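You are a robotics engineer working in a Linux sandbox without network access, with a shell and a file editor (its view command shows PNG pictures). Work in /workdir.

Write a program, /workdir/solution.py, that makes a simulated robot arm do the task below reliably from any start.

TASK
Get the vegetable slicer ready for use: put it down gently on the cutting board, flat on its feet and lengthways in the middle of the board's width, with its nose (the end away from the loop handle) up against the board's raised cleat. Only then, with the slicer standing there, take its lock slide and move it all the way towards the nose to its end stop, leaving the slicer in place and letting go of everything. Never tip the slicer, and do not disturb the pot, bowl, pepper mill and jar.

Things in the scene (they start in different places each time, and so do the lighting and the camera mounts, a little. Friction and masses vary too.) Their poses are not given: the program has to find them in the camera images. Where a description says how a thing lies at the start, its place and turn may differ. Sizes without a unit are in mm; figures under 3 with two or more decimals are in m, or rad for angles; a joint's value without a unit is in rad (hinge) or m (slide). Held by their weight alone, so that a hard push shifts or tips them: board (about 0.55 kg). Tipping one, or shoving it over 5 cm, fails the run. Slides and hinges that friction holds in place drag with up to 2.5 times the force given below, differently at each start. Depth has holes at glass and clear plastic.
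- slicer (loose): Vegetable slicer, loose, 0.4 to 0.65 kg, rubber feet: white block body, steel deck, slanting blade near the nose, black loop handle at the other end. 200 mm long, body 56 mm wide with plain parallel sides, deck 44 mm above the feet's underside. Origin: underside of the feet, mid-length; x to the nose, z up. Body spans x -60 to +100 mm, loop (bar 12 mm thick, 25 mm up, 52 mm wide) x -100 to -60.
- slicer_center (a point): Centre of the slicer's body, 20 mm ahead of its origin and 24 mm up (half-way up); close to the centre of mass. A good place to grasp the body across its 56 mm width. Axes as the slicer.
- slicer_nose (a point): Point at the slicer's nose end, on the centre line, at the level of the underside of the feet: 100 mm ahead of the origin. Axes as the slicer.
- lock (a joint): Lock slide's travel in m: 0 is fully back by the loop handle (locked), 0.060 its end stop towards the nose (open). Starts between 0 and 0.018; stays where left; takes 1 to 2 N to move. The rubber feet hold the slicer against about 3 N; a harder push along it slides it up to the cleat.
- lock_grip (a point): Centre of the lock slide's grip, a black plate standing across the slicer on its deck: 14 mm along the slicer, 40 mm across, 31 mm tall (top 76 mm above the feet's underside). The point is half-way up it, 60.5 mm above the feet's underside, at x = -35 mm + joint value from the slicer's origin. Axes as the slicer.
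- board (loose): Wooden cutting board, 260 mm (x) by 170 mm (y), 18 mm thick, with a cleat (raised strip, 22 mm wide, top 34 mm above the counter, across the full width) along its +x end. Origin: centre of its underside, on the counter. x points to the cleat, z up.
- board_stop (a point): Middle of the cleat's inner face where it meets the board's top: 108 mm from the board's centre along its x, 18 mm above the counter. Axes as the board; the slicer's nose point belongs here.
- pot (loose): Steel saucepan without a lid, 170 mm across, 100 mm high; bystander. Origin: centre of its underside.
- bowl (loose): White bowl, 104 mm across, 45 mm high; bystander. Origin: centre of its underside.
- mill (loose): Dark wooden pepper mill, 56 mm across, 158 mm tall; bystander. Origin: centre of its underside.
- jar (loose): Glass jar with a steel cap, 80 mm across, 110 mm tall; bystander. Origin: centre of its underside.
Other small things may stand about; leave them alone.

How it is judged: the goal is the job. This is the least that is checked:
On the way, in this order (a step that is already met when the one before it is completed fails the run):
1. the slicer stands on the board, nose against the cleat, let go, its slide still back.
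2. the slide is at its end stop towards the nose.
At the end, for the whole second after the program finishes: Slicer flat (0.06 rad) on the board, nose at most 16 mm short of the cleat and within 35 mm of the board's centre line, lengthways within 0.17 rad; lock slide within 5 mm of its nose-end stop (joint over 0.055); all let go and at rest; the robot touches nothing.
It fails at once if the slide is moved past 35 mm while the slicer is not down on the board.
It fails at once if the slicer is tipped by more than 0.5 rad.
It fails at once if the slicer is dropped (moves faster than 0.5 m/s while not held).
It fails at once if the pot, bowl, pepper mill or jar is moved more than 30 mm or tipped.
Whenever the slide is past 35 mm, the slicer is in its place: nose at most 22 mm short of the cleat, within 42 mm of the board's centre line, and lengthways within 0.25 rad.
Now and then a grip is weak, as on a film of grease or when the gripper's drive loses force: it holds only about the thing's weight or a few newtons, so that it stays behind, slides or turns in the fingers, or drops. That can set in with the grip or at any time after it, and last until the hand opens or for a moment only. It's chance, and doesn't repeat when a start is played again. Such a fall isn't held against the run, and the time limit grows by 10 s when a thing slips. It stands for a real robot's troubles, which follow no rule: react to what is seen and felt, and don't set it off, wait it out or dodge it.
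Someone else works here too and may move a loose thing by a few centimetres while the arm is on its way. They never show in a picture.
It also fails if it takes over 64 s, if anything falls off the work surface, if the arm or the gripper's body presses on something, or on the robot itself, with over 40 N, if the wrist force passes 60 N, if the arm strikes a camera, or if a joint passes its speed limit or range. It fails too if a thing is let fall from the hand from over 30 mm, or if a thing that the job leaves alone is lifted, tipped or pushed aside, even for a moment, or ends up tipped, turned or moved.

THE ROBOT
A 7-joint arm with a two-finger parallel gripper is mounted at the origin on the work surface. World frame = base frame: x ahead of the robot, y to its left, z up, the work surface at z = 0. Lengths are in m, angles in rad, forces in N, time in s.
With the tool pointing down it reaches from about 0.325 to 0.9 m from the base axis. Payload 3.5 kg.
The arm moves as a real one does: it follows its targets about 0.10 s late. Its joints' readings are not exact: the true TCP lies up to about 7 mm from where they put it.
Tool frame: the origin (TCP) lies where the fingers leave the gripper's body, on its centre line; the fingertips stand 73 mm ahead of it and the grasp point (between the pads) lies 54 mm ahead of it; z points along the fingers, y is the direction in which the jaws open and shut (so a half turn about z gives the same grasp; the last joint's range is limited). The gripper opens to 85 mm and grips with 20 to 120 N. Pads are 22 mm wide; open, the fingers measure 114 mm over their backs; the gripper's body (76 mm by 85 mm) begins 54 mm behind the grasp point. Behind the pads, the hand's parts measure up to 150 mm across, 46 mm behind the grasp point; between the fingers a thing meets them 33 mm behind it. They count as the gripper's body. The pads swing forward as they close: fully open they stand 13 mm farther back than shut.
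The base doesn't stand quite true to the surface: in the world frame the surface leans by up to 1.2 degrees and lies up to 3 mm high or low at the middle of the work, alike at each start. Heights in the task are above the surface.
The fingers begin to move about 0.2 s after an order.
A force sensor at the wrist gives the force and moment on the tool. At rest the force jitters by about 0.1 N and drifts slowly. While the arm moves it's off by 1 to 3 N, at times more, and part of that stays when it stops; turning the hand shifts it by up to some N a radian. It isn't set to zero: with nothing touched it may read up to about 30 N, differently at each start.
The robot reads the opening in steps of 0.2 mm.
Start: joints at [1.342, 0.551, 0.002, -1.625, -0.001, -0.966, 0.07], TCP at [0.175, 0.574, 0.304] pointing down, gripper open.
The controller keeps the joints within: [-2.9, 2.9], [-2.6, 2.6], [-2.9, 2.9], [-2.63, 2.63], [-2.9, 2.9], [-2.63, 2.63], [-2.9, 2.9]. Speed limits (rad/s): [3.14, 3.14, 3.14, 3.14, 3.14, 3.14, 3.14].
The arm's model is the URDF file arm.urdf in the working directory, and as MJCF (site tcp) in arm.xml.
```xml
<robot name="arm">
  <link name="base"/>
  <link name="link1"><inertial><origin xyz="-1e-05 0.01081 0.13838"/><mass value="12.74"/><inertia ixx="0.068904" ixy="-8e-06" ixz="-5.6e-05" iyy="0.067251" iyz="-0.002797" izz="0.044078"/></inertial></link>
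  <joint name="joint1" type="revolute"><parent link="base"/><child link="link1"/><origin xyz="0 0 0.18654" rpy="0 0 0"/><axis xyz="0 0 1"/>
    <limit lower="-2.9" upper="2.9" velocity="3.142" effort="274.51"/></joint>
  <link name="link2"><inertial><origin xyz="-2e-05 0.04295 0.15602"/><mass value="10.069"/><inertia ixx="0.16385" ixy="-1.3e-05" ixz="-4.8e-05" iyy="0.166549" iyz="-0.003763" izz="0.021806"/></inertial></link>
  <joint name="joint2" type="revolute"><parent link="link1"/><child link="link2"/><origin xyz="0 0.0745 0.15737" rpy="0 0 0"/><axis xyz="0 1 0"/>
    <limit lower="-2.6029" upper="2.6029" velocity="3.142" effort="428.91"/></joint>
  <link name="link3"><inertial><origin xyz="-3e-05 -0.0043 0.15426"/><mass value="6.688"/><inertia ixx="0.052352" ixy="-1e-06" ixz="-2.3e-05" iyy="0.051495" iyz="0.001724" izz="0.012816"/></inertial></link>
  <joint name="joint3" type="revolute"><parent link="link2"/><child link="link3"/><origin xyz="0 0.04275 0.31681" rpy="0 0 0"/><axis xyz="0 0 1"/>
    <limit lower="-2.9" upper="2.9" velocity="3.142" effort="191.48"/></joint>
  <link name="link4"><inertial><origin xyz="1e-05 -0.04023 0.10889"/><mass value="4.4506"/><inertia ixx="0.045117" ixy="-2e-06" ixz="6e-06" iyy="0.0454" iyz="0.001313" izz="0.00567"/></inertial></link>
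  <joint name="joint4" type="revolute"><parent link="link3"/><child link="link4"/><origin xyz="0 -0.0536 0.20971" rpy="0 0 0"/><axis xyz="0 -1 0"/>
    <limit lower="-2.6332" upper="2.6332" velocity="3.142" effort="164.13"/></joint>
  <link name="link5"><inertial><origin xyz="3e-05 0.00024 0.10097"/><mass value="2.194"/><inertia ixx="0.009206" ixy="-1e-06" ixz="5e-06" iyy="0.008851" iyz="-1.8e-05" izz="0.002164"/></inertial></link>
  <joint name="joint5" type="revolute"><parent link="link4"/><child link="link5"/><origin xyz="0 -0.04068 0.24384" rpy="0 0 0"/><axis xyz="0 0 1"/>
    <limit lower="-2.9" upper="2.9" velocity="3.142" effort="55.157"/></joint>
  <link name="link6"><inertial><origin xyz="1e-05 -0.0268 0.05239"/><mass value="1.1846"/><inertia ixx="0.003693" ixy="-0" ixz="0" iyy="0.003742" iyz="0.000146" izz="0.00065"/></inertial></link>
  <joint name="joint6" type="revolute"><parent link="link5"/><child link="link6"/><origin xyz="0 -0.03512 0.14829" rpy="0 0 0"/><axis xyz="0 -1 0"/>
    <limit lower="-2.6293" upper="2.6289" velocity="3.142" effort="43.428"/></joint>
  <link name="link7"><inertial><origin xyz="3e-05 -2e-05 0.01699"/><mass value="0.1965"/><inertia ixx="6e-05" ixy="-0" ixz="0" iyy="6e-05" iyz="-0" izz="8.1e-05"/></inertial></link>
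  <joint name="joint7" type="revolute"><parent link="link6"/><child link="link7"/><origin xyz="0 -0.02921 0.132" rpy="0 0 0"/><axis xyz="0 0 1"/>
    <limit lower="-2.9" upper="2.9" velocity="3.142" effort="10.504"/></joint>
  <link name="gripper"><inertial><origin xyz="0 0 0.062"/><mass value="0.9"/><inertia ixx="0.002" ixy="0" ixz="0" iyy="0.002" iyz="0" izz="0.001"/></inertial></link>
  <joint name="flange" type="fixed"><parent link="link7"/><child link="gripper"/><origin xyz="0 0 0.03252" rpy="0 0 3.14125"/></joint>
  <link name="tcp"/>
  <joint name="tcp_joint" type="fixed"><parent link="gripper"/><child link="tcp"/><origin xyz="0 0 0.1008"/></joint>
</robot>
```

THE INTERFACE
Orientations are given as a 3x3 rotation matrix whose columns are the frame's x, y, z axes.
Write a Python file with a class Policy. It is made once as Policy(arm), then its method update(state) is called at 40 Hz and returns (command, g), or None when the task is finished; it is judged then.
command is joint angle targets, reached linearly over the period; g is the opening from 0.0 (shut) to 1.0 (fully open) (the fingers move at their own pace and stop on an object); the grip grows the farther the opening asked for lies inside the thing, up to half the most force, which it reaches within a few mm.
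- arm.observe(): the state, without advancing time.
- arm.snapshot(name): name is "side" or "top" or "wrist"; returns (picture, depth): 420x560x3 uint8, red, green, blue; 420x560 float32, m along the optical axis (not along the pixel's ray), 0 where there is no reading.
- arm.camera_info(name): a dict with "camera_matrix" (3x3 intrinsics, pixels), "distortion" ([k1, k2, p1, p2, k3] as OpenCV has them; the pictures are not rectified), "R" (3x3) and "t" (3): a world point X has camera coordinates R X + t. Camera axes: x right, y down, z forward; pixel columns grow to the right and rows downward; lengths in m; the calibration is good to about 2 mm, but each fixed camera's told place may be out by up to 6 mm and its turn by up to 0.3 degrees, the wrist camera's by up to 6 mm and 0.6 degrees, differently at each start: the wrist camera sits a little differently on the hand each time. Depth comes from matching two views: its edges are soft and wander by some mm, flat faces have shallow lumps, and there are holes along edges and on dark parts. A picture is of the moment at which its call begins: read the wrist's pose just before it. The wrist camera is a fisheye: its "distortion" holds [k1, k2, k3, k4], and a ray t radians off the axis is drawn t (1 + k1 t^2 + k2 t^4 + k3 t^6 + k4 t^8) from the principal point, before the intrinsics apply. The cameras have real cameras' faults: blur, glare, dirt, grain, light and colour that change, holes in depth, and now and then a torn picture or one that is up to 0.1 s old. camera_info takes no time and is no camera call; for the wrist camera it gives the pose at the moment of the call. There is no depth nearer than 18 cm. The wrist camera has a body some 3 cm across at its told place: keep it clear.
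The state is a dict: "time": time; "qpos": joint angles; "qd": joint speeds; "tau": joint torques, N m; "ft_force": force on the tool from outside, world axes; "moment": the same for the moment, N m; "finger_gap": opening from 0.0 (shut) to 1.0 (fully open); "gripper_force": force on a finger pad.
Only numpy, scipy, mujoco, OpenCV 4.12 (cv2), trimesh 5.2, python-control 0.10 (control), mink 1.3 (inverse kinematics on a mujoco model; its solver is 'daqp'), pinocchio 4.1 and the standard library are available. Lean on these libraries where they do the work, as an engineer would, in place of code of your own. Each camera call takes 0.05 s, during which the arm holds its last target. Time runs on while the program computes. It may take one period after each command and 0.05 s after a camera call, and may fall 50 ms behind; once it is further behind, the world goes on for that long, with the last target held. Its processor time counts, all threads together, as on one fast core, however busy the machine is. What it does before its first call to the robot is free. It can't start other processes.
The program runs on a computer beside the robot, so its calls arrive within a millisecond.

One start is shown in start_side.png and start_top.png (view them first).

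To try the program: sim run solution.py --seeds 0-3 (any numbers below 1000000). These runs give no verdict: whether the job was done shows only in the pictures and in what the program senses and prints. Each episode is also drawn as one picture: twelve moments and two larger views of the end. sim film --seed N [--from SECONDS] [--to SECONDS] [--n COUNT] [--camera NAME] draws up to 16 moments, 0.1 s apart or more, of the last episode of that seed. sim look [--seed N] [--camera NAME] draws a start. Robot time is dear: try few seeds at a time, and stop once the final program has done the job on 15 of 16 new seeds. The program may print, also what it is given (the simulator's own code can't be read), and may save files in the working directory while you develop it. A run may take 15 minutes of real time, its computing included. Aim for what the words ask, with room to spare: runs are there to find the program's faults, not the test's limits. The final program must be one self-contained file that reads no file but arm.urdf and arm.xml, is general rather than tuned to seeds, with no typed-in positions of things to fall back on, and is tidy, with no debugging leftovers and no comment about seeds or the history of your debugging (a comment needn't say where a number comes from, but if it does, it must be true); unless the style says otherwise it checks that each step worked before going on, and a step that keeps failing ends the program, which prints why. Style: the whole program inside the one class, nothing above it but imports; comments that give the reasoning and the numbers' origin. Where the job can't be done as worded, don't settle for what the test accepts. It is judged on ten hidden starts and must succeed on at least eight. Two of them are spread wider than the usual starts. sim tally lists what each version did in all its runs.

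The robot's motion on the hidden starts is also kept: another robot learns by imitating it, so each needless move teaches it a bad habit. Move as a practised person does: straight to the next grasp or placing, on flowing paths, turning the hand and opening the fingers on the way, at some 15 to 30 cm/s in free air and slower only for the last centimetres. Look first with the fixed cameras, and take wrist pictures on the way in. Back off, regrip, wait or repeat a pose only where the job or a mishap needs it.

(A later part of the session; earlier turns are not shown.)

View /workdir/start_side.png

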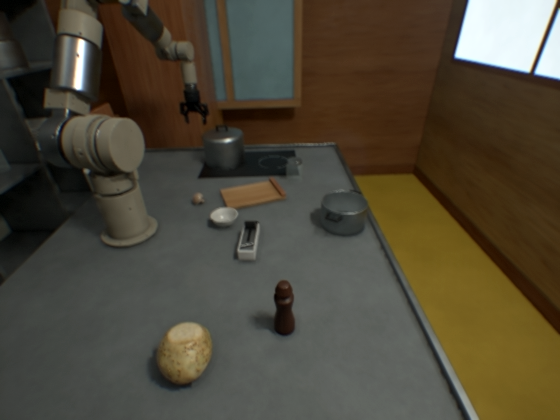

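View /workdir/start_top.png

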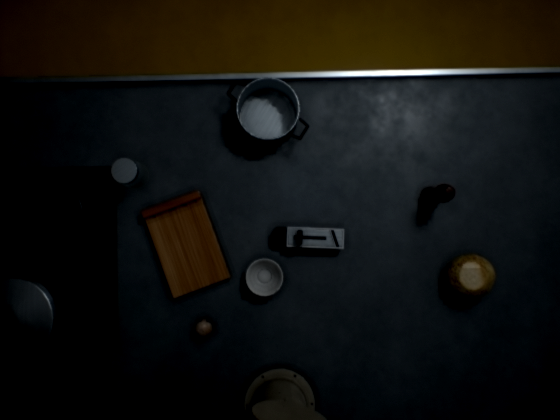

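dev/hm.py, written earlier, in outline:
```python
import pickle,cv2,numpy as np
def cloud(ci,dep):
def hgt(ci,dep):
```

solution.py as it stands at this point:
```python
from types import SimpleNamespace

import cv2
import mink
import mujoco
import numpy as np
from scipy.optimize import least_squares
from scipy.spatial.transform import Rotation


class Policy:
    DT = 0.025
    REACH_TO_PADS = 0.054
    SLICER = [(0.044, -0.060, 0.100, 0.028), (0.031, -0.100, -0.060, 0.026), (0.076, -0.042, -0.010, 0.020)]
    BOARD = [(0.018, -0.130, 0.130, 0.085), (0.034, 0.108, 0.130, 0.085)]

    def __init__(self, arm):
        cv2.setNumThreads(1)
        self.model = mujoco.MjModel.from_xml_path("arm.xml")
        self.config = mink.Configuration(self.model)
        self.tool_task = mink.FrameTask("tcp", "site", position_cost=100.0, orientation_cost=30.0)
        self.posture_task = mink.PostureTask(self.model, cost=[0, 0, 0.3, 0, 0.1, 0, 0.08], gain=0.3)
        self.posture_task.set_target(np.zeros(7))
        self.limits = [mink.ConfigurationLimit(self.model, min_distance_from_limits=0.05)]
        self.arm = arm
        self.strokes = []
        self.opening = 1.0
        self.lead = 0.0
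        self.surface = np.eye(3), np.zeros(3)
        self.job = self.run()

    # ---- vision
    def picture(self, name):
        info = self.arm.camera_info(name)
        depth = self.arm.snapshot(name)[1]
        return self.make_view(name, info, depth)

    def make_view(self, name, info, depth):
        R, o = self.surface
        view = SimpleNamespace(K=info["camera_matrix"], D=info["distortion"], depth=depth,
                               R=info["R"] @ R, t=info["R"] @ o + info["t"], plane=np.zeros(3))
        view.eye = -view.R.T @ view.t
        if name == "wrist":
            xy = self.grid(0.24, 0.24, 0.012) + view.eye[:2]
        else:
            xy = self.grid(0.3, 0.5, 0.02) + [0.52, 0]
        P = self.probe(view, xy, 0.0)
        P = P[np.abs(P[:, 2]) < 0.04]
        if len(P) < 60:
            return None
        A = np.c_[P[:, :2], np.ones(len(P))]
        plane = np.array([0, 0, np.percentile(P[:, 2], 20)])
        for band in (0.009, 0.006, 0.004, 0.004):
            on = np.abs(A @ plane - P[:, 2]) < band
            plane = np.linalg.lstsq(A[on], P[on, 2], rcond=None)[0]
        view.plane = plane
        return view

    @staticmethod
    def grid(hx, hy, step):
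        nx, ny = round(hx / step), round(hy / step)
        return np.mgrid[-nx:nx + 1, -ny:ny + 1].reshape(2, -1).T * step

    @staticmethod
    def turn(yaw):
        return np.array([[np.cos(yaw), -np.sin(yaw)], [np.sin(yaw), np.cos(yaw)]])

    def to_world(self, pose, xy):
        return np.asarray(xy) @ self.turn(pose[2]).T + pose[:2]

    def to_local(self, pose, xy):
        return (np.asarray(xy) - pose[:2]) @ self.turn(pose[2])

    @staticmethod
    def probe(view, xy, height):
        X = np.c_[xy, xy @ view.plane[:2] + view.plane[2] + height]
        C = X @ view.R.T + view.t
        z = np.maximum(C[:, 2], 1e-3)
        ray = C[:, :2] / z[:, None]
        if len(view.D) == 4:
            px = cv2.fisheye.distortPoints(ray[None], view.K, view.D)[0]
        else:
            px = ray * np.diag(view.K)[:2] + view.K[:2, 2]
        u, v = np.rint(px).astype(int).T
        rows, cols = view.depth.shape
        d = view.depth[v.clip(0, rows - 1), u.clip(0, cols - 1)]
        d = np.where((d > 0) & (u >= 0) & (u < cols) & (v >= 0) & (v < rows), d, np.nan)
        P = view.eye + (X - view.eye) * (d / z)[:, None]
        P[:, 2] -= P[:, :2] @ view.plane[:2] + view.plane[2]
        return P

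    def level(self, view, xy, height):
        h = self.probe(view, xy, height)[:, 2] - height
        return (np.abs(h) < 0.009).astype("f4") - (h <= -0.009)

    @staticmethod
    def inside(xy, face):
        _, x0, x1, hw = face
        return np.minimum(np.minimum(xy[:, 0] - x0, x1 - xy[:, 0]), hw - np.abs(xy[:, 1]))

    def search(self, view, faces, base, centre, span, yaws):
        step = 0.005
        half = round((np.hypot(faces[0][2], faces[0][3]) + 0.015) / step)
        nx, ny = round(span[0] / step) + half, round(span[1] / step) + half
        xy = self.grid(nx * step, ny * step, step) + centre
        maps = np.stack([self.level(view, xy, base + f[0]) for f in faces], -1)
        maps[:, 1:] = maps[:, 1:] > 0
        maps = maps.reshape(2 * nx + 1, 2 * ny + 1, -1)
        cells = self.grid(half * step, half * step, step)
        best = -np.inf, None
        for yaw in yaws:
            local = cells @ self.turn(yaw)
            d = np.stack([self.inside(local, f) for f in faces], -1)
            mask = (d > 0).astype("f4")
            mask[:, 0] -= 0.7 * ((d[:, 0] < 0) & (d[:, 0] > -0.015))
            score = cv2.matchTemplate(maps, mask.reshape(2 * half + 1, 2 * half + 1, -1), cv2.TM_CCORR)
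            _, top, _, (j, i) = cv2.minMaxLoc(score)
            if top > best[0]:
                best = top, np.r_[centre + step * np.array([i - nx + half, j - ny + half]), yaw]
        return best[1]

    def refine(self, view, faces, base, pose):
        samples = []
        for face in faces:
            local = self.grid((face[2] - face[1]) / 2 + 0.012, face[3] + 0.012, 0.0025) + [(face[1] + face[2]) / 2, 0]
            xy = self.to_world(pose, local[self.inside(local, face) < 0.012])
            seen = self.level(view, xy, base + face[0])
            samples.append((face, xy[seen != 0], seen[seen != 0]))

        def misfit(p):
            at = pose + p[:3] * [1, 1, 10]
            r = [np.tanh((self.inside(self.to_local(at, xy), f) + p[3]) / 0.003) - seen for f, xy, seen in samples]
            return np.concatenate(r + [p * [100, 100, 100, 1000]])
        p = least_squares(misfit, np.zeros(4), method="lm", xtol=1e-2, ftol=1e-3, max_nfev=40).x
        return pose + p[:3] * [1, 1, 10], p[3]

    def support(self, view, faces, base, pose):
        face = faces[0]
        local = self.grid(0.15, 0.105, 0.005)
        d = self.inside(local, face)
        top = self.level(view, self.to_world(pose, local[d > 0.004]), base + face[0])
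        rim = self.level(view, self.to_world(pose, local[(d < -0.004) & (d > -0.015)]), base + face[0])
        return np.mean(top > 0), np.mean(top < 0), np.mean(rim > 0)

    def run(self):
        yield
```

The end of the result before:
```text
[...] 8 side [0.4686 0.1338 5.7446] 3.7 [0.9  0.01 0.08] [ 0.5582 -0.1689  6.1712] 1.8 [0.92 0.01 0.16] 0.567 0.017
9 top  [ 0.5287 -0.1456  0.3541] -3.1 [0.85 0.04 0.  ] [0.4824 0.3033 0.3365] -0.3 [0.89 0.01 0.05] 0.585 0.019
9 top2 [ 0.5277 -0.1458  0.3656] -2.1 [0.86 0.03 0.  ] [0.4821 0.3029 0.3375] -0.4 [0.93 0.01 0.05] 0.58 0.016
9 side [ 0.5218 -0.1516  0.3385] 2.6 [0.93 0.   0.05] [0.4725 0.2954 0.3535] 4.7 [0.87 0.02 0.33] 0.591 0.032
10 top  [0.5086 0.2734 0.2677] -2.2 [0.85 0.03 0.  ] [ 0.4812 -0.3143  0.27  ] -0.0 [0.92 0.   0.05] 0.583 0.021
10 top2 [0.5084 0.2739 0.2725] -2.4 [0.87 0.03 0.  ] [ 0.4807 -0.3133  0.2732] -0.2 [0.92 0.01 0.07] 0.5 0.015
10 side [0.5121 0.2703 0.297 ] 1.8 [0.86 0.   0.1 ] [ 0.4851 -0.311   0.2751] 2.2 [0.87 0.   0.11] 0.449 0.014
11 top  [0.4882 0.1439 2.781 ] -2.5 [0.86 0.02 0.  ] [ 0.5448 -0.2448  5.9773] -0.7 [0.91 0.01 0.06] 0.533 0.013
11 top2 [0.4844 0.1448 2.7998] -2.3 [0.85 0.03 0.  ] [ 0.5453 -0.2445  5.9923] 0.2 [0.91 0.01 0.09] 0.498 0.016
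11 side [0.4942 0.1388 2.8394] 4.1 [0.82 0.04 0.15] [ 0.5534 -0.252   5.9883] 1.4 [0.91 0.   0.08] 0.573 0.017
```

```bash
cd /workdir; python3 - <<'E'
s=open('solution.py').read()
s=s[:s.index('    def run(self):')]
s+='''    def locate(self, view, faces, base, near, span, yaws):
        pose = self.search(view, faces, base, near[:2], span, yaws)
        for _ in range(2):
            pose, _ = self.refine(view, faces[:1] if faces is self.SLICER else faces, base, pose)
        return pose, self.support(view, faces, base, pose)

    # ---- motion
    def update(self, state):
        self.state = state
        self.now = state["time"]
        if self.now == 0 or not hasattr(self, "goal"):
            self.config.update(state["qpos"])
            self.goal = self.hand_pose(0.0)
        if next(self.job, "done") == "done":
            return None
        self.now = self.arm.observe()["time"]
        return self.joints_for(self.target(self.now + self.DT + self.lead)), self.opening

    def hand_pose(self, near_yaw):
        if not hasattr(self, "data"):
            self.data = mujoco.MjData(self.model)
        self.data.qpos[:] = self.state["qpos"]
        mujoco.mj_kinematics(self.model, self.data)
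        S, o = self.surface
        R = S.T @ self.data.site_xmat[0].reshape(3, 3)
        p = S.T @ (self.data.site_xpos[0] - o) + R[:, 2] * self.REACH_TO_PADS
        yaw = near_yaw + self.wrap(np.arctan2(R[1, 0], R[0, 0]) - near_yaw)
        return np.r_[p, yaw, -np.arcsin(R[2, 0])]

    def here(self):
        return self.hand_pose(self.target(self.now)[3])

    @staticmethod
    def wrap(a):
        return (a + np.pi) % (2 * np.pi) - np.pi

    def joints_for(self, pose):
        S, o = self.surface
        R = S @ Rotation.from_euler("ZY", pose[3:]).as_matrix() @ np.diag([1.0, -1, -1])
        p = S @ pose[:3] + o - R[:, 2] * self.REACH_TO_PADS
        self.tool_task.set_target(mink.SE3.from_rotation_and_translation(mink.SO3.from_matrix(R), p))
        for _ in range(2):
            v = mink.solve_ik(self.config, [self.tool_task, self.posture_task], self.DT, "daqp", 1e-3, limits=self.limits)
            self.config.integrate_inplace(v, self.DT)
        return self.config.q

    def stroke(self, delta, speed, ramp=0.4, delay=0.0, bow=(0, 0)):
        delta = np.asarray(delta, float)
        cruise = max(np.linalg.norm(delta[:3]) / speed, np.abs(delta[3:]).max() / 1.3, ramp)
        s = SimpleNamespace(delta=delta, bow=np.r_[bow, 0, 0, 0], start=self.now + delay, cruise=cruise, ramp=ramp)
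        s.end = s.start + cruise + ramp
        self.strokes.append(s)
        self.goal = self.goal + delta
        return s

    def go(self, speed, xy=None, z=None, yaw=None, pitch=None, **timing):
        goal = self.goal.copy()
        for index, value in ((slice(0, 2), xy), (2, z), (3, yaw), (4, pitch)):
            if value is not None:
                goal[index] = value
        return self.stroke(goal - self.goal, speed, **timing)

    def target(self, t):
        def run_up(t, ramp):
            t = max(t, 0.0)
            return t - ramp / 2 if t > ramp else t / 2 - ramp / (2 * np.pi) * np.sin(np.pi * t / ramp)
        pose = self.goal.copy()
        for s in self.strokes:
            f = (run_up(t - s.start, s.ramp) - run_up(t - s.start - s.cruise, s.ramp)) / s.cruise
            pose += s.delta * (f - 1) + s.bow * 4 * f * (1 - f)
        return pose

    def halt(self):
        self.goal = self.target(self.now - 0.1)
        self.strokes = []

    def until(self, t):
        while self.now < t - 1e-6:
            yield

    def glance(self):
        self.lead = self.DT
        yield
        self.lead = 0.0
        return self.picture("wrist")

    def heading(self, pose):
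        az = np.arctan2(pose[1], pose[0]) + 0.08
        return az + self.wrap(pose[2] - az)

    def mark(self, *a):
        pass

    def run(self):
        views = [self.picture("top"), self.picture("side")]
        plane = np.mean([v.plane for v in views], axis=0)
        ALL = np.arange(36) * np.pi / 18
        top = views[0]
        slicer, _ = self.locate(top, self.SLICER, 0, np.array([.55, 0]), (.3, .5), ALL)
        board, _ = self.locate(top, self.BOARD, 0, np.array([.55, 0]), (.3, .5), ALL)
        self.surface = Rotation.from_rotvec([plane[1], -plane[0], 0]).as_matrix(), np.array([0, 0, plane[2]])
        self.goal = self.hand_pose(1.0)
        self.mark("first", slicer, board, plane)
        yield
        NEAR = np.arange(-2, 3) * 0.15
        s = self.go(0.28, xy=self.to_world(slicer, [0.02, 0]), yaw=self.heading(slicer), pitch=0, bow=(0.03, 0))
        d = self.go(0.15, z=0.10, delay=s.end - self.now - 0.7)
        yield from self.until(s.end - 0.3)
        for k in range(2):
            v = yield from self.glance()
            slicer, q = self.locate(v, self.SLICER, 0, slicer, (.05, .05), slicer[2] + NEAR)
            floor = v.plane @ np.r_[slicer[:2], 1]
            self.mark("slicer", slicer, q, floor, self.here())
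            self.go(0.15, xy=self.to_world(slicer, [0.02, 0]), yaw=self.heading(slicer), ramp=0.2)
            yield from self.until(d.end - d.ramp - 0.05)
        d = self.go(0.12, z=floor + 0.033)
        yield from self.until(d.end - 0.1)
        self.mark("close")
        self.opening = 0.5
        yield from self.until(self.now + 0.7)
        self.mark("lift")
        u = self.go(0.2, z=floor + 0.145)
        s = self.go(0.25, xy=self.to_world(board, [0.108 - 0.08 - 0.012, 0]), yaw=self.heading(board), delay=u.end - self.now - 0.45)
        yield from self.until(s.end - 0.45)
        for k in range(2):
            v = yield from self.glance()
            board, q = self.locate(v, self.BOARD, 0, board, (.05, .05), board[2] + NEAR)
            floor = v.plane @ np.r_[board[:2], 1]
            self.mark("board", board, q, floor, self.here())
            self.go(0.15, xy=self.to_world(board, [0.108 - 0.08 - 0.012, 0]), yaw=self.heading(board), ramp=0.2)
            yield from self.until(s.end - 0.1)
        d = self.go(0.15, z=floor + 0.018 + 0.033 + 0.006)
        yield from self.until(d.end)
        self.mark("forward")
        d = self.go(0.02, xy=self.to_world(board, [0.108 - 0.08 + 0.004, 0]), ramp=0.1)
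        yield from self.until(d.end + 0.2)
        self.mark("down")
        f0 = self.state["ft_force"][2]
        d = self.go(0.015, z=floor + 0.018 + 0.033 - 0.006, ramp=0.1)
        while self.now < d.end and self.state["ft_force"][2] - f0 < 4:
            yield
        self.halt()
        self.mark("open", self.goal[2] - floor - 0.018 - 0.033)
        self.opening = 1.0
        yield from self.until(self.now + 0.4)
        u = self.go(0.2, z=floor + 0.018 + 0.135, ramp=0.3)
        yield from self.until(u.end - 0.05)
        v = yield from self.glance()
        slicer, q = self.locate(v, self.SLICER, 0.018, np.r_[self.to_world(board, [0.008, 0]), board[2]], (.05, .05), board[2] + NEAR)
        board, q2 = self.locate(v, self.BOARD, 0, board, (.05, .05), board[2] + NEAR)
        xs = np.arange(-0.05, 0.04, 0.001)
        prof = np.array([np.mean(self.level(v, self.to_world(slicer, np.c_[np.full(15, x), np.linspace(-.014, .014, 15)]), 0.094) > 0) for x in xs])
        gx = xs[prof > 0.5].mean()
        self.mark("placed", self.to_local(board, slicer[:2]), self.wrap(slicer[2] - board[2]), q, q2, xs[prof > 0.5][[0, -1]])
        self.go(0.15, xy=self.to_world(slicer, [gx, 0]), yaw=self.heading(slicer), ramp=0.25)
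        d = self.go(0.12, z=floor + 0.018 + 0.072, ramp=0.3, delay=0.1)
        self.opening = 0.75
        yield from self.until(d.end - 0.1)
        self.mark("close2")
        self.opening = 0.40
        yield from self.until(self.now + 0.7)
        self.mark("slide")
        d = self.go(0.05, xy=self.to_world(slicer, [0.029, 0]), ramp=0.3)
        yield from self.until(d.end + 0.3)
        self.mark("open2")
        self.opening = 1
        yield from self.until(self.now + 0.4)
        u = self.go(0.2, z=floor + 0.018 + 0.14, ramp=0.3)
        yield from self.until(u.end)
        v = yield from self.glance()
        slicer, q = self.locate(v, self.SLICER, 0.018, slicer, (.02, .02), [slicer[2]])
        board, q2 = self.locate(v, self.BOARD, 0, board, (.05, .05), board[2] + NEAR)
        prof = np.array([np.mean(self.level(v, self.to_world(slicer, np.c_[np.full(15, x), np.linspace(-.014, .014, 15)]), 0.094) > 0) for x in xs])
        self.mark("end", board, self.to_local(board, slicer[:2]), self.wrap(slicer[2] - board[2]), q, q2, xs[prof > 0.5][[0, -1]])
'''
open('solution.py','w').write(s)
E
cat > dev/wrap.txt <<'E'


import pickle, time, os, traceback
np.set_printoptions(precision=4, suppress=True, linewidth=200)
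_Base = Policy
class _Arm:
    def __init__(s, arm, pics): s.a=arm; s.pics=pics
    def observe(s): return s.a.observe()
    def camera_info(s,n):
        s.ci=s.a.camera_info(n); return s.ci
    def snapshot(s,n):
        st=s.a.observe(); r=s.a.snapshot(n); s.pics.append((n,st,s.ci,r[0],r[1])); return r
class Policy(_Base):
    def __init__(s, arm):
        s.log=[]; s.pics=[]; s.marks=[]
        super().__init__(_Arm(arm,s.pics))
    def mark(s,*a):
        s.marks.append((s.now,a[0])); print(f"{s.now:5.2f}",*[np.array(x) if isinstance(x,(tuple,float)) else x for x in a])
    def update(s, st):
        try: r=super().update(st)
        except Exception:
            print(traceback.format_exc()); r=None
        if r is not None: s.log.append(dict(st,cmd=np.array(r[0]),g=r[1],tg=s.target(st['time']+.025),here=s.here()))
        if r is None or st['time']>60:
            pickle.dump(dict(log=s.log,pics=s.pics,marks=s.marks,surface=s.surface),open(f'/workdir/data/run_{time.time_ns()}.pkl','wb'))
            return None
        return r
E
cat > dev/run.sh <<'E'
#!/bin/bash
cd /workdir; cat solution.py dev/wrap.txt $EXTRA > dev/dbg.py
for i in "$@"; do sim run dev/dbg.py --seeds $i-$i | grep -v '^1 run'; mv data/run_*.pkl data/r$i.pkl; done
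E
chmod +x dev/run.sh
cat > dev/plot.py <<'E'
import pickle,sys,numpy as np,cv2
sys.path.insert(0,'dev')
from hm import cloud,col
d=pickle.load(open(f'data/r{sys.argv[1]}.pkl','rb'));L=d['log']
A={k:np.array([l[k] for l in L]) for k in L[0]};t=A['time']
t0,t1=(float(sys.argv[2]),float(sys.argv[3])) if len(sys.argv)>2 else (0,t[-1])
m=(t>=t0)&(t<=t1);A={k:v[m] for k,v in A.items()};t=t[m]
yaw=A['here'][:,3];c,s=np.cos(yaw),np.sin(yaw)
def loc(F): return np.c_[c*F[:,0]+s*F[:,1],-s*F[:,0]+c*F[:,1],F[:,2]]
F=loc(A['ft_force']);M=loc(A['moment'])
v=np.diff(A['here'][:,:3],axis=0,prepend=A['here'][:1,:3])/np.diff(t,prepend=t[0]-1)[:,None]
P=[('F hand xyz',F-F[0]),('M',M-M[0]),('vel',v),('err mm',loc(A['tg']-A['here'])*1e3),('z',np.c_[A['here'][:,2],A['tg'][:,2]]),('gap mm,g,force',np.c_[A['finger_gap']*85,A['g']*85,A['gripper_force']]),('qd',A['qd'])]
W,H=1600,210;ims=[];C=[(0,0,220),(0,160,0),(220,0,0),(0,160,220),(160,0,160),(160,160,0),(0,0,0)]
for n,Y in P:
    im=np.full((H,W,3),255,'u1');lo,hi=Y.min(),Y.max()+1e-9;X=lambda x:(60+(x-t0)/(t1-t0)*(W-70));f=lambda y:H-12-(y-lo)/(hi-lo)*(H-30)
    for y in np.linspace(lo,hi,5): cv2.line(im,(60,int(f(y))),(W,int(f(y))),(225,)*3);cv2.putText(im,f'{y:.3g}',(0,int(f(y))),0,.4,0)
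    for x in np.arange(np.ceil(t0),t1): cv2.line(im,(int(X(x)),0),(int(X(x)),H),(225,)*3);cv2.putText(im,f'{x:.0f}',(int(X(x)),H-1),0,.4,0)
    for x,k in d['marks']: cv2.line(im,(int(X(x)),0),(int(X(x)),H),(150,)*3);cv2.putText(im,k,(int(X(x)),24),0,.4,0)
    for k in range(Y.shape[1]): cv2.polylines(im,[np.c_[X(t),f(Y[:,k])].astype('i4')],False,C[k],1,cv2.LINE_AA)
    cv2.putText(im,n,(70,12),0,.5,0);ims.append(im)
cv2.imwrite('dev/plot.png',np.vstack(ims))
ims=[]
for n,st,ci,im,dep in d['pics']:
    if n=='wrist':
        a=np.hstack([im[...,::-1],col(cloud(ci,dep)[...,2]*.8,dep)]);cv2.putText(a,f"{st['time']:.2f}",(5,20),0,.7,(0,0,255),2);ims.append(a)
if len(ims)%2: ims.append(ims[0]*0)
cv2.imwrite('dev/w.png',cv2.resize(np.vstack([np.hstack(ims[i:i+2]) for i in range(0,len(ims),2)]),None,fx=.8,fy=.8,interpolation=cv2.INTER_AREA))
E
time dev/run.sh 0; python3 dev/plot.py 0; ls pics
```

```text
seed 0: ran (16.02 s, 0.2 s of it while the program computed)
  peaks (forces smoothed over 0.04 s; joint_speed as a share of its limit): {'wrist_N': 23.03, 'joint_speed': 0.17}
  printed:
     0.00 first [0.5152 0.0946 0.4584] [ 0.5708 -0.2222  0.1822] [ 0.0038  0.0037 -0.0041]
     2.58 slicer [0.5139 0.0867 0.4769] [0.853 0.    0.   ] 0.0037184130173674966 [ 0.5149  0.1368  0.2258  0.5153 -0.0019]
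     3.10 slicer [0.5144 0.0862 0.4712] [0.81 0.   0.  ] 0.003842885822362794 [ 0.5324  0.0944  0.1465  0.4733 -0.0014]
     3.95 close
     4.65 lift
     6.42 board [ 0.5639 -0.2285  0.1769] [0.3108 0.     0.0067] 0.003608449696786642 [ 0.5719 -0.1444  0.15    0.2483 -0.0001]
     6.78 board [ 0.5639 -0.23    0.1829] [0.2032 0.     0.0067] 0.0039410890541289705 [ 0.5783 -0.2216  0.149   0.1774  0.0012]
     7.78 forward
     8.88 down
     9.38 open 0.0007499999999999452
    10.57 placed [ 0.0089 -0.0029] -0.000963352052862021 [0.8065 0.     0.    ] [0.5413 0.     0.009 ] [-0.023 -0.007]
    11.40 close2
    12.10 slide
    13.60 open2
    14.68 end [ 0.5677 -0.232   0.1836] [ 0.0096 -0.0028] 0.0010115229698373085 [0.8351 0.     0.    ] [0.5466 0.     0.0067] [0.018 0.034]
seed 0 drawn, picture: /workdir/pics/film_13_0.png
film_13_0.png

real	0m37.833s
user	0m0.072s
sys	0m0.017s
```

View /workdir/pics/film_13_0.png

View /workdir/dev/plot.png

View /workdir/dev/w.png

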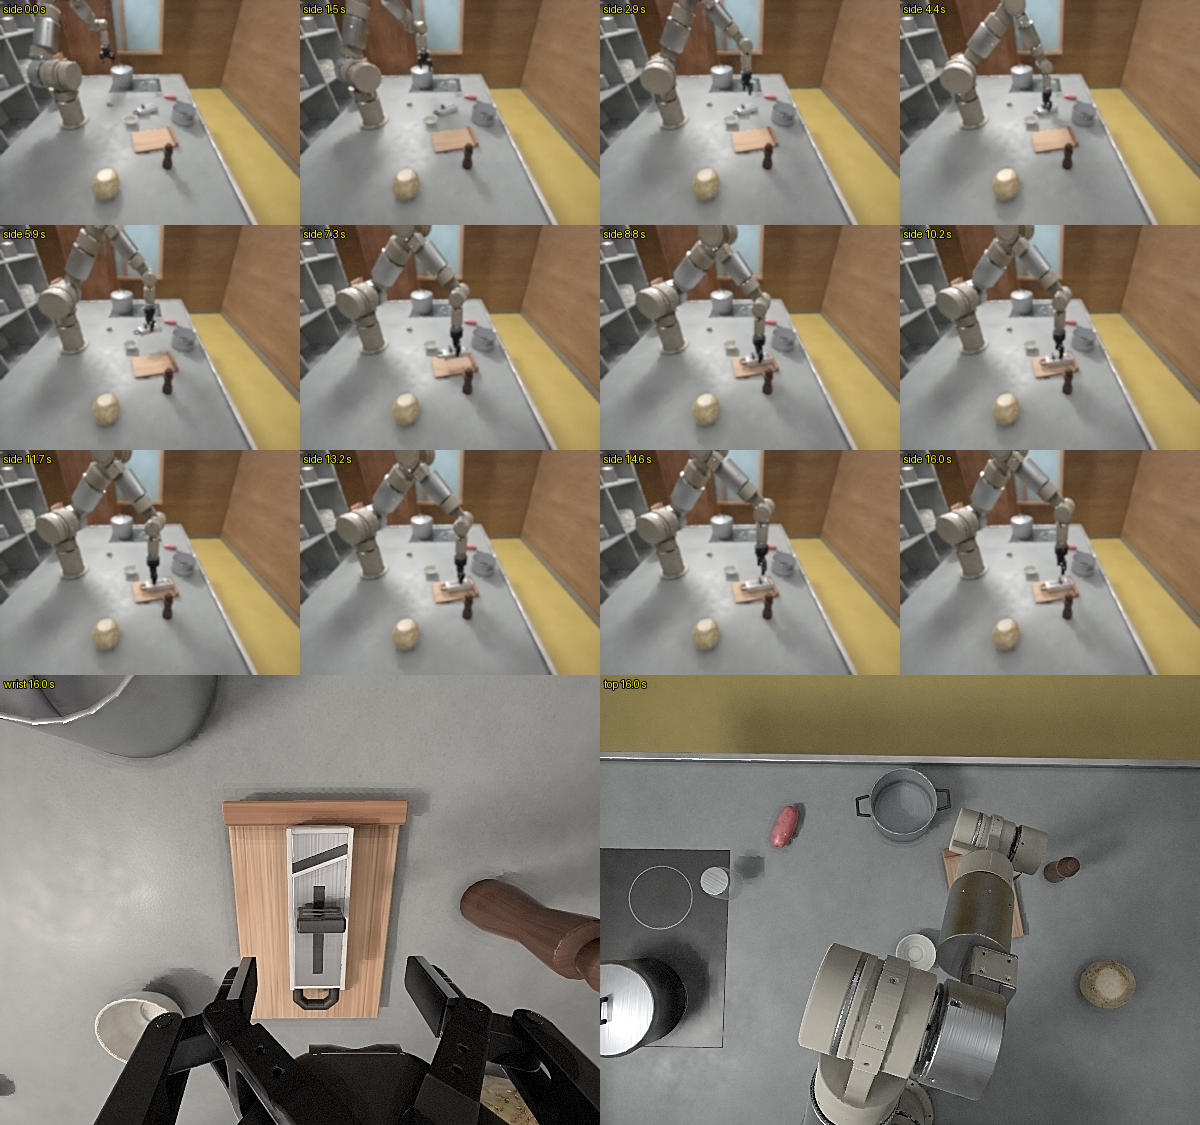

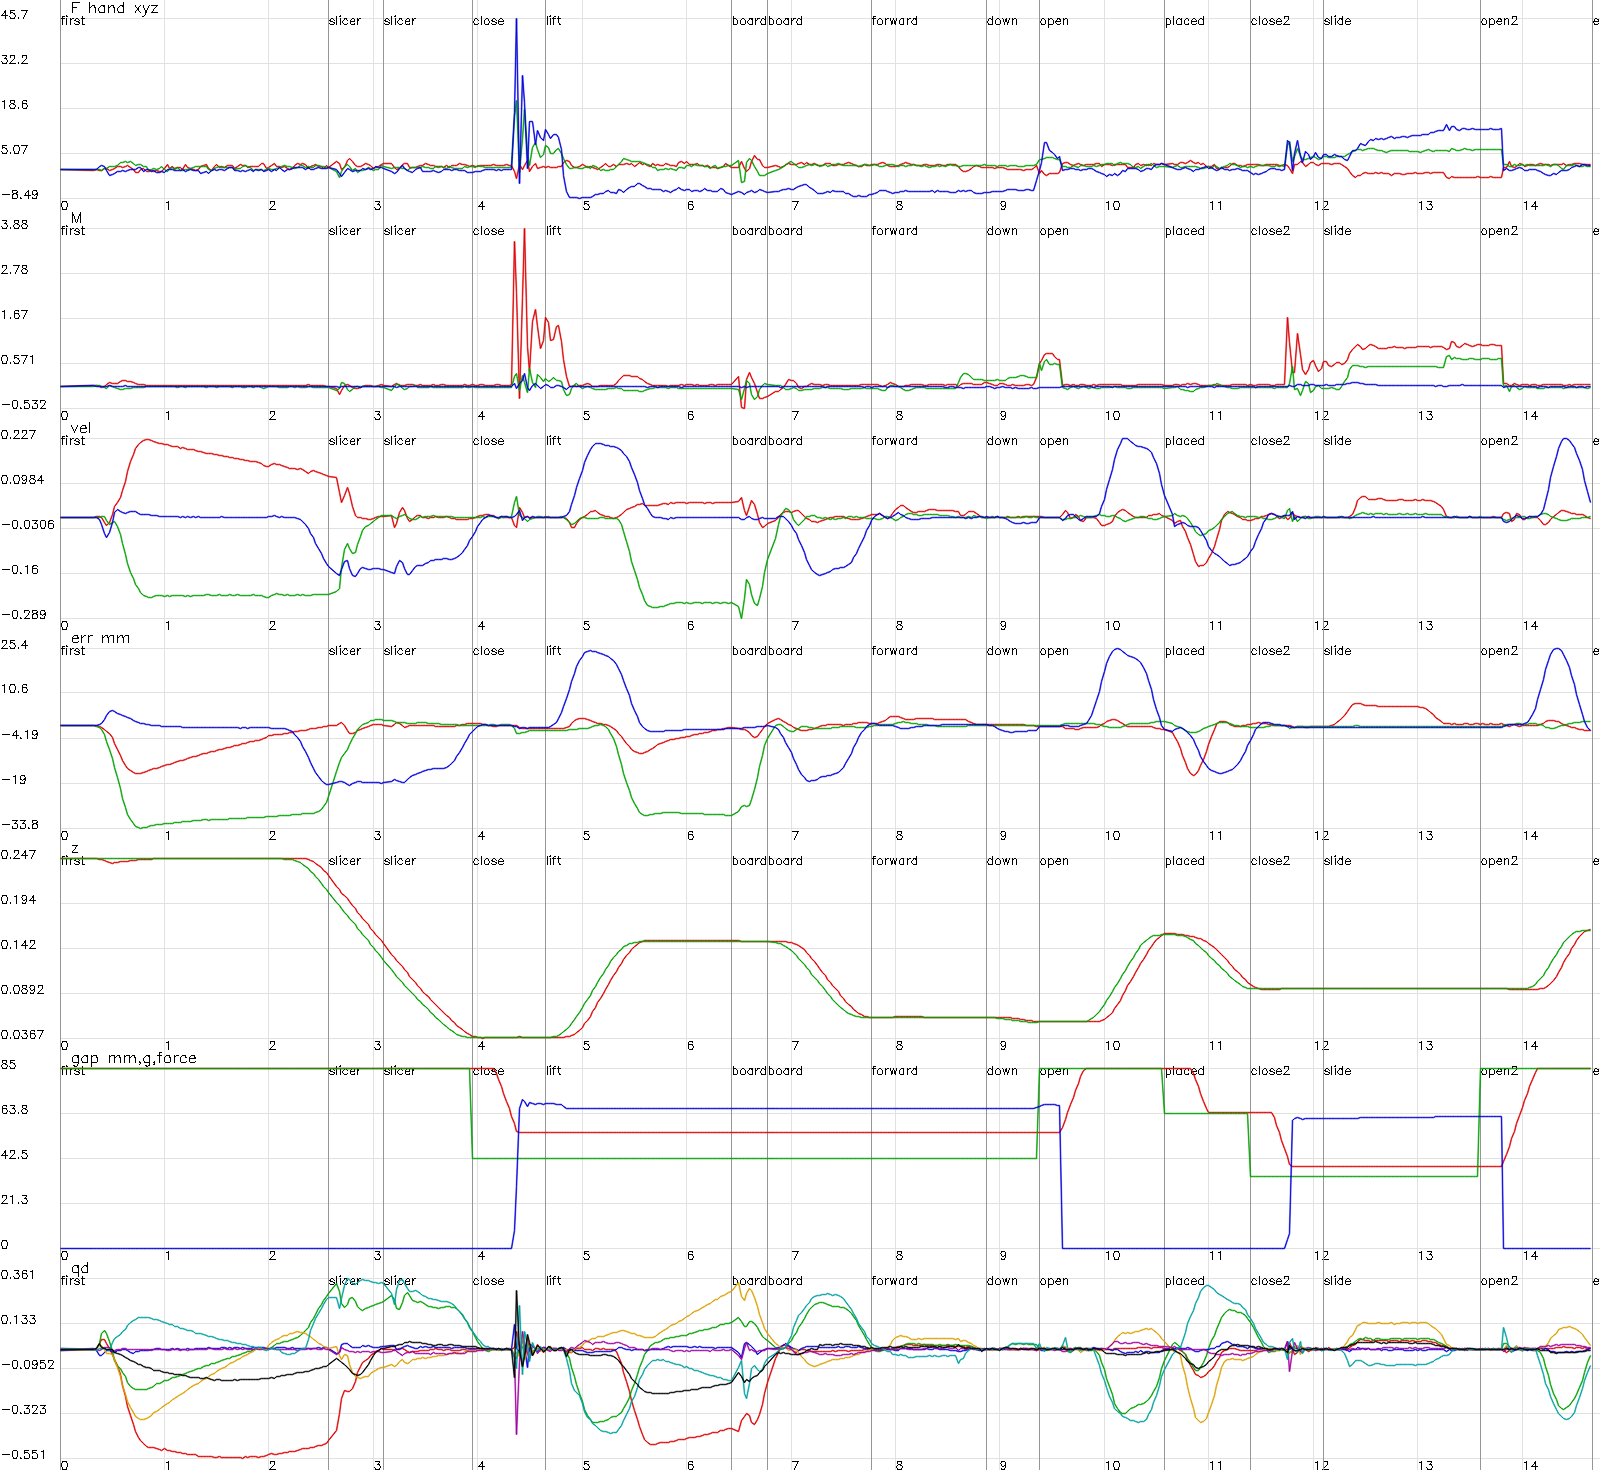

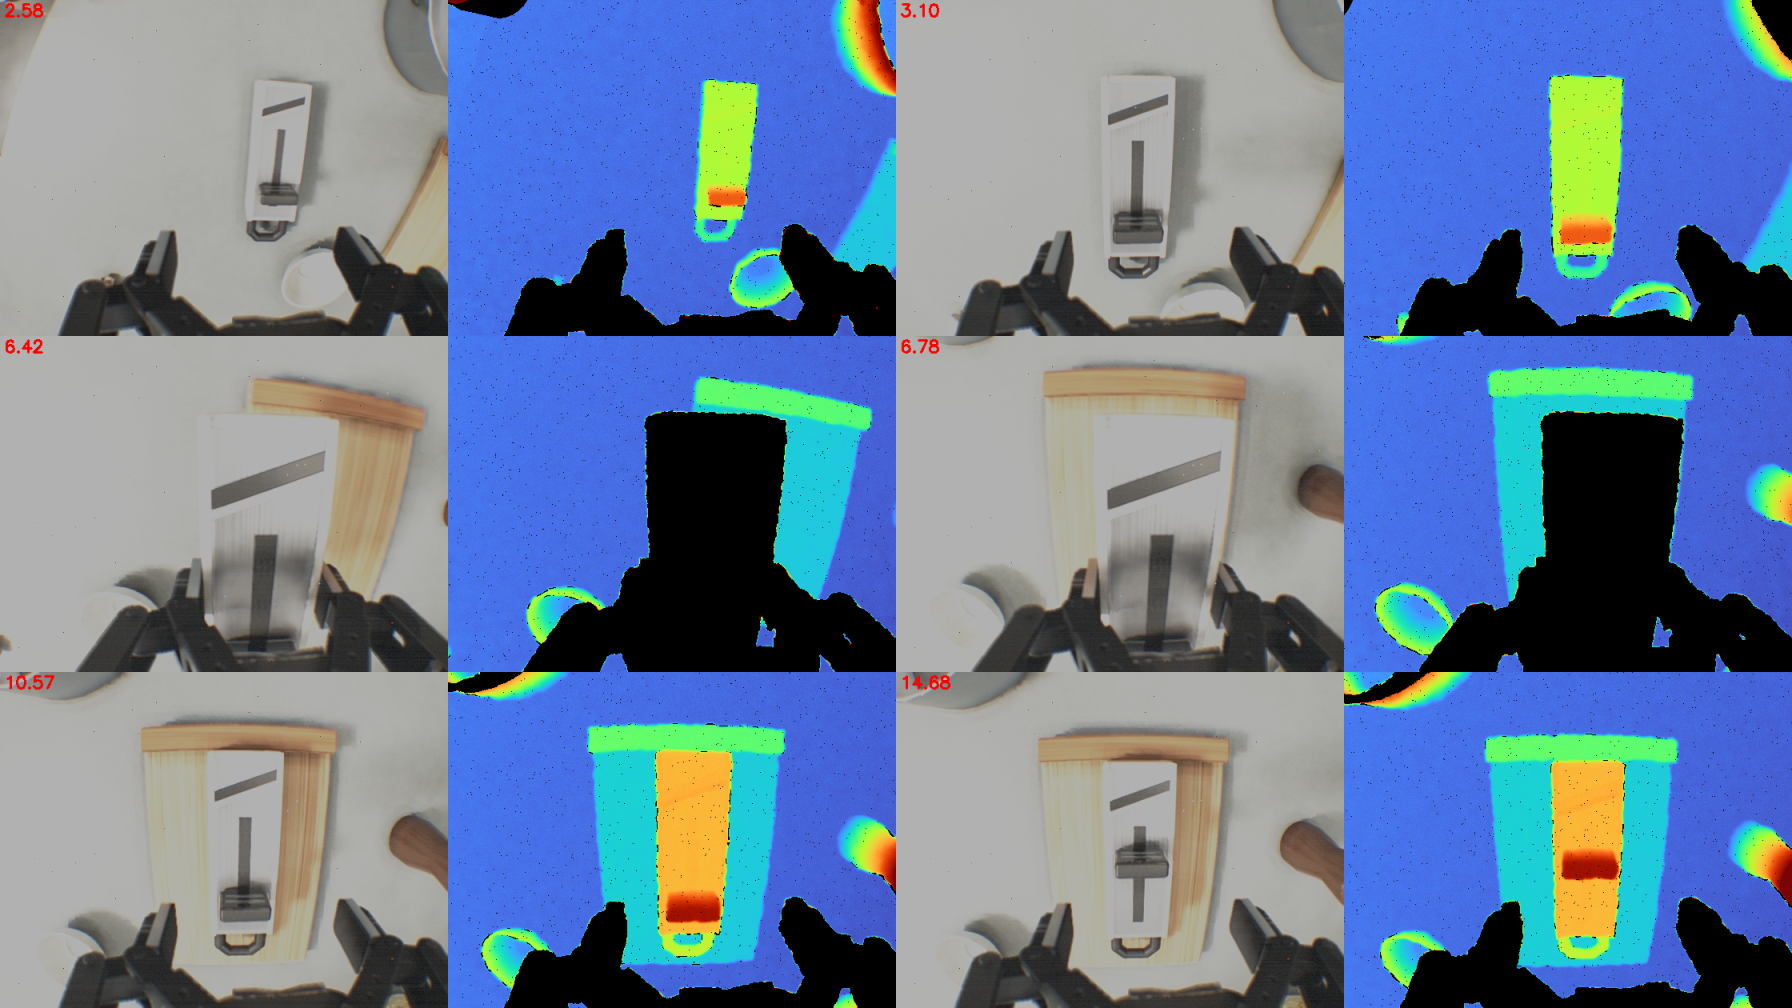

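```bash
cd /workdir; cat > dev/t2.py <<'E'
import sys,pickle,cv2,numpy as np,mujoco
np.set_printoptions(precision=1,suppress=True,linewidth=200)
m=mujoco.MjModel.from_xml_path('arm.xml');D=mujoco.MjData(m)
def mk(st,ci,dep):
    D.qpos[:]=st['qpos'];mujoco.mj_kinematics(m,D);R=D.site_xmat[0].reshape(3,3).copy();p=D.site_xpos[0].copy()
    blind=cv2.medianBlur((dep==0).astype('u1'),5)
    def f(X):
        C=(X@R.T+p)@ci['R'].T+ci['t'];px=cv2.fisheye.distortPoints((C[:,:2]/C[:,2:])[None],ci['camera_matrix'],ci['distortion'])[0]
        u,v=np.rint(px).astype(int).T;return blind[v.clip(0,419),u.clip(0,559)]>0
    return f
ys=np.arange(0,.07,.0004)
def fing(f):
    o=[]
    for z in np.arange(.025,.061,.005):
        o.append([s*ys[np.argmax(f(np.c_[ys*0-.011,s*ys,ys*0+z]))] for s in (-1,1)])
    o=np.array(o)*1e3;return o.mean(1),o[:,1]-o[:,0]
ims=[]
for i in range(12):
    d=pickle.load(open(f'data/s{i}.pkl','rb'));ci,im,dep=d['wrist'];print(i,*fing(mk(d['st'],ci,dep)),im.mean().round(),(dep[:200,:200]==0).mean().round(3))
    im=im.copy();im[cv2.Canny((dep==0).astype('u1')*255,50,100)>0]=(255,0,0);ims.append(im[...,::-1])
cv2.imwrite('dev/w.png',np.vstack([np.hstack(ims[i:i+3]) for i in range(0,12,3)]))
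for n,st,ci,im,dep in pickle.load(open('data/r0.pkl','rb'))['pics'][2:]:
    f=mk(st,ci,dep);print(st['time'],*fing(f))
    if st['finger_gap']<.8:
        o=np.array([[s*ys[np.argmin(f(np.c_[ys*0+x,s*ys,ys*0+.043]))] for s in (-1,1)] for x in np.arange(.015,.08,.005)])*1e3
        print('  held',o.mean(1),o[:,1]-o[:,0],[1e3*(.04+ys[np.argmin(f(np.c_[.04+ys,ys*0+y,ys*0+.043]))]).round(4) for y in (-.015,0,.015)])
E
python3 dev/t2.py
```

View /workdir/dev/w.png

```text
0 [5.4 2.2 2.2 2.  2.2 2.2 1.8 2.4] [74.8 81.2 80.4 80.8 80.4 79.6 82.8 84.8] 137.0 0.006
1 [-0.8 -2.6 -3.4 -3.8 -3.4 -3.8 -3.  -2.4] [76.  81.2 80.4 80.4 81.2 82.  81.2 84.8] 73.0 0.006
2 [3.8 0.4 0.4 0.  0.  0.8 1.6 2.2] [72.4 78.4 79.2 80.  80.  79.2 81.6 84.4] 114.0 0.006
3 [5.8 3.6 1.4 1.2 1.  0.8 1.2 1.4] [74.  78.4 82.8 83.2 83.6 83.2 84.  86.8] 100.0 0.006
4 [0.  8.4 5.8 4.4 1.2 1.4 1.8 1.6] [ 0.  70.4 74.  76.8 84.  83.6 83.6 84. ] 103.0 0.006
5 [0.  8.2 9.  7.2 4.2 2.6 2.6 2.6] [ 0.  18.  74.  77.6 84.4 88.4 86.8 86.8] 75.0 0.006
6 [5.8 3.2 2.8 2.6 2.6 2.8 2.8 3.2] [77.2 84.8 82.4 82.8 82.8 83.2 84.  86.4] 110.0 0.005
7 [ 3.4  1.4 -0.6 -0.2 -1.  -0.8 -0.6 -0.4] [74.8 78.8 83.6 83.6 83.6 83.2 82.8 85.6] 91.0 0.006
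8 [ 1.6 -0.2 -2.  -2.  -2.  -2.  -1.2 -1.2] [74.4 78.8 81.6 81.6 81.6 81.6 82.4 85.6] 110.0 0.004
9 [7.6 5.6 3.2 3.6 2.6 3.4 3.4 4. ] [73.6 76.8 83.2 83.2 82.8 85.2 84.4 85.6] 82.0 0.005
10 [ 1.  -1.4 -3.  -3.4 -3.6 -2.8 -3.2 -3. ] [70.8 74.8 79.6 79.6 80.8 80.  80.  82.8] 95.0 0.006
11 [5.2 3.2 1.4 1.4 1.2 2.4 2.4 2.4] [71.2 75.2 79.6 79.6 78.4 79.2 80.  81.6] 116.0 0.007
2.575 [6.  2.4 2.2 2.  2.4 2.2 2.4 3.2] [76.  80.8 81.2 81.6 80.8 80.4 83.2 85.6]
3.1 [5.6 2.2 2.2 2.4 2.4 2.  2.4 3.8] [74.4 81.2 81.2 81.6 80.8 81.6 83.2 86.8]
6.425 [0. 0. 0. 0. 0. 0. 0. 0.] [0. 0. 0. 0. 0. 0. 0. 0.]
  held [1.4 3.  3.  3.2 2.8 3.2 2.8 2.6 3.2 2.8 3.  3.4 2.6] [61.2 56.4 55.6 56.  56.8 56.  56.  55.6 56.  56.8 55.6 56.4 56.4] [np.float64(80.8), np.float64(80.4), np.float64(80.0)]
6.775 [0. 0. 0. 0. 0. 0. 0. 0.] [0. 0. 0. 0. 0. 0. 0. 0.]
  held [1.6 3.4 3.  3.  2.8 2.8 2.8 2.8 3.2 2.6 3.  3.4 2.8] [60.8 56.4 55.6 55.6 56.8 56.  56.8 56.  56.  56.4 56.4 56.4 56.8] [np.float64(80.4), np.float64(80.4), np.float64(80.4)]
10.575 [5.  2.6 2.6 2.2 2.4 2.4 2.2 3.2] [74.8 80.4 82.  81.2 80.8 80.8 82.  84.8]
14.675 [5.2 2.6 2.4 1.8 2.4 2.6 2.4 3.4] [75.2 80.4 80.8 80.4 80.8 81.2 83.2 86. ]
```

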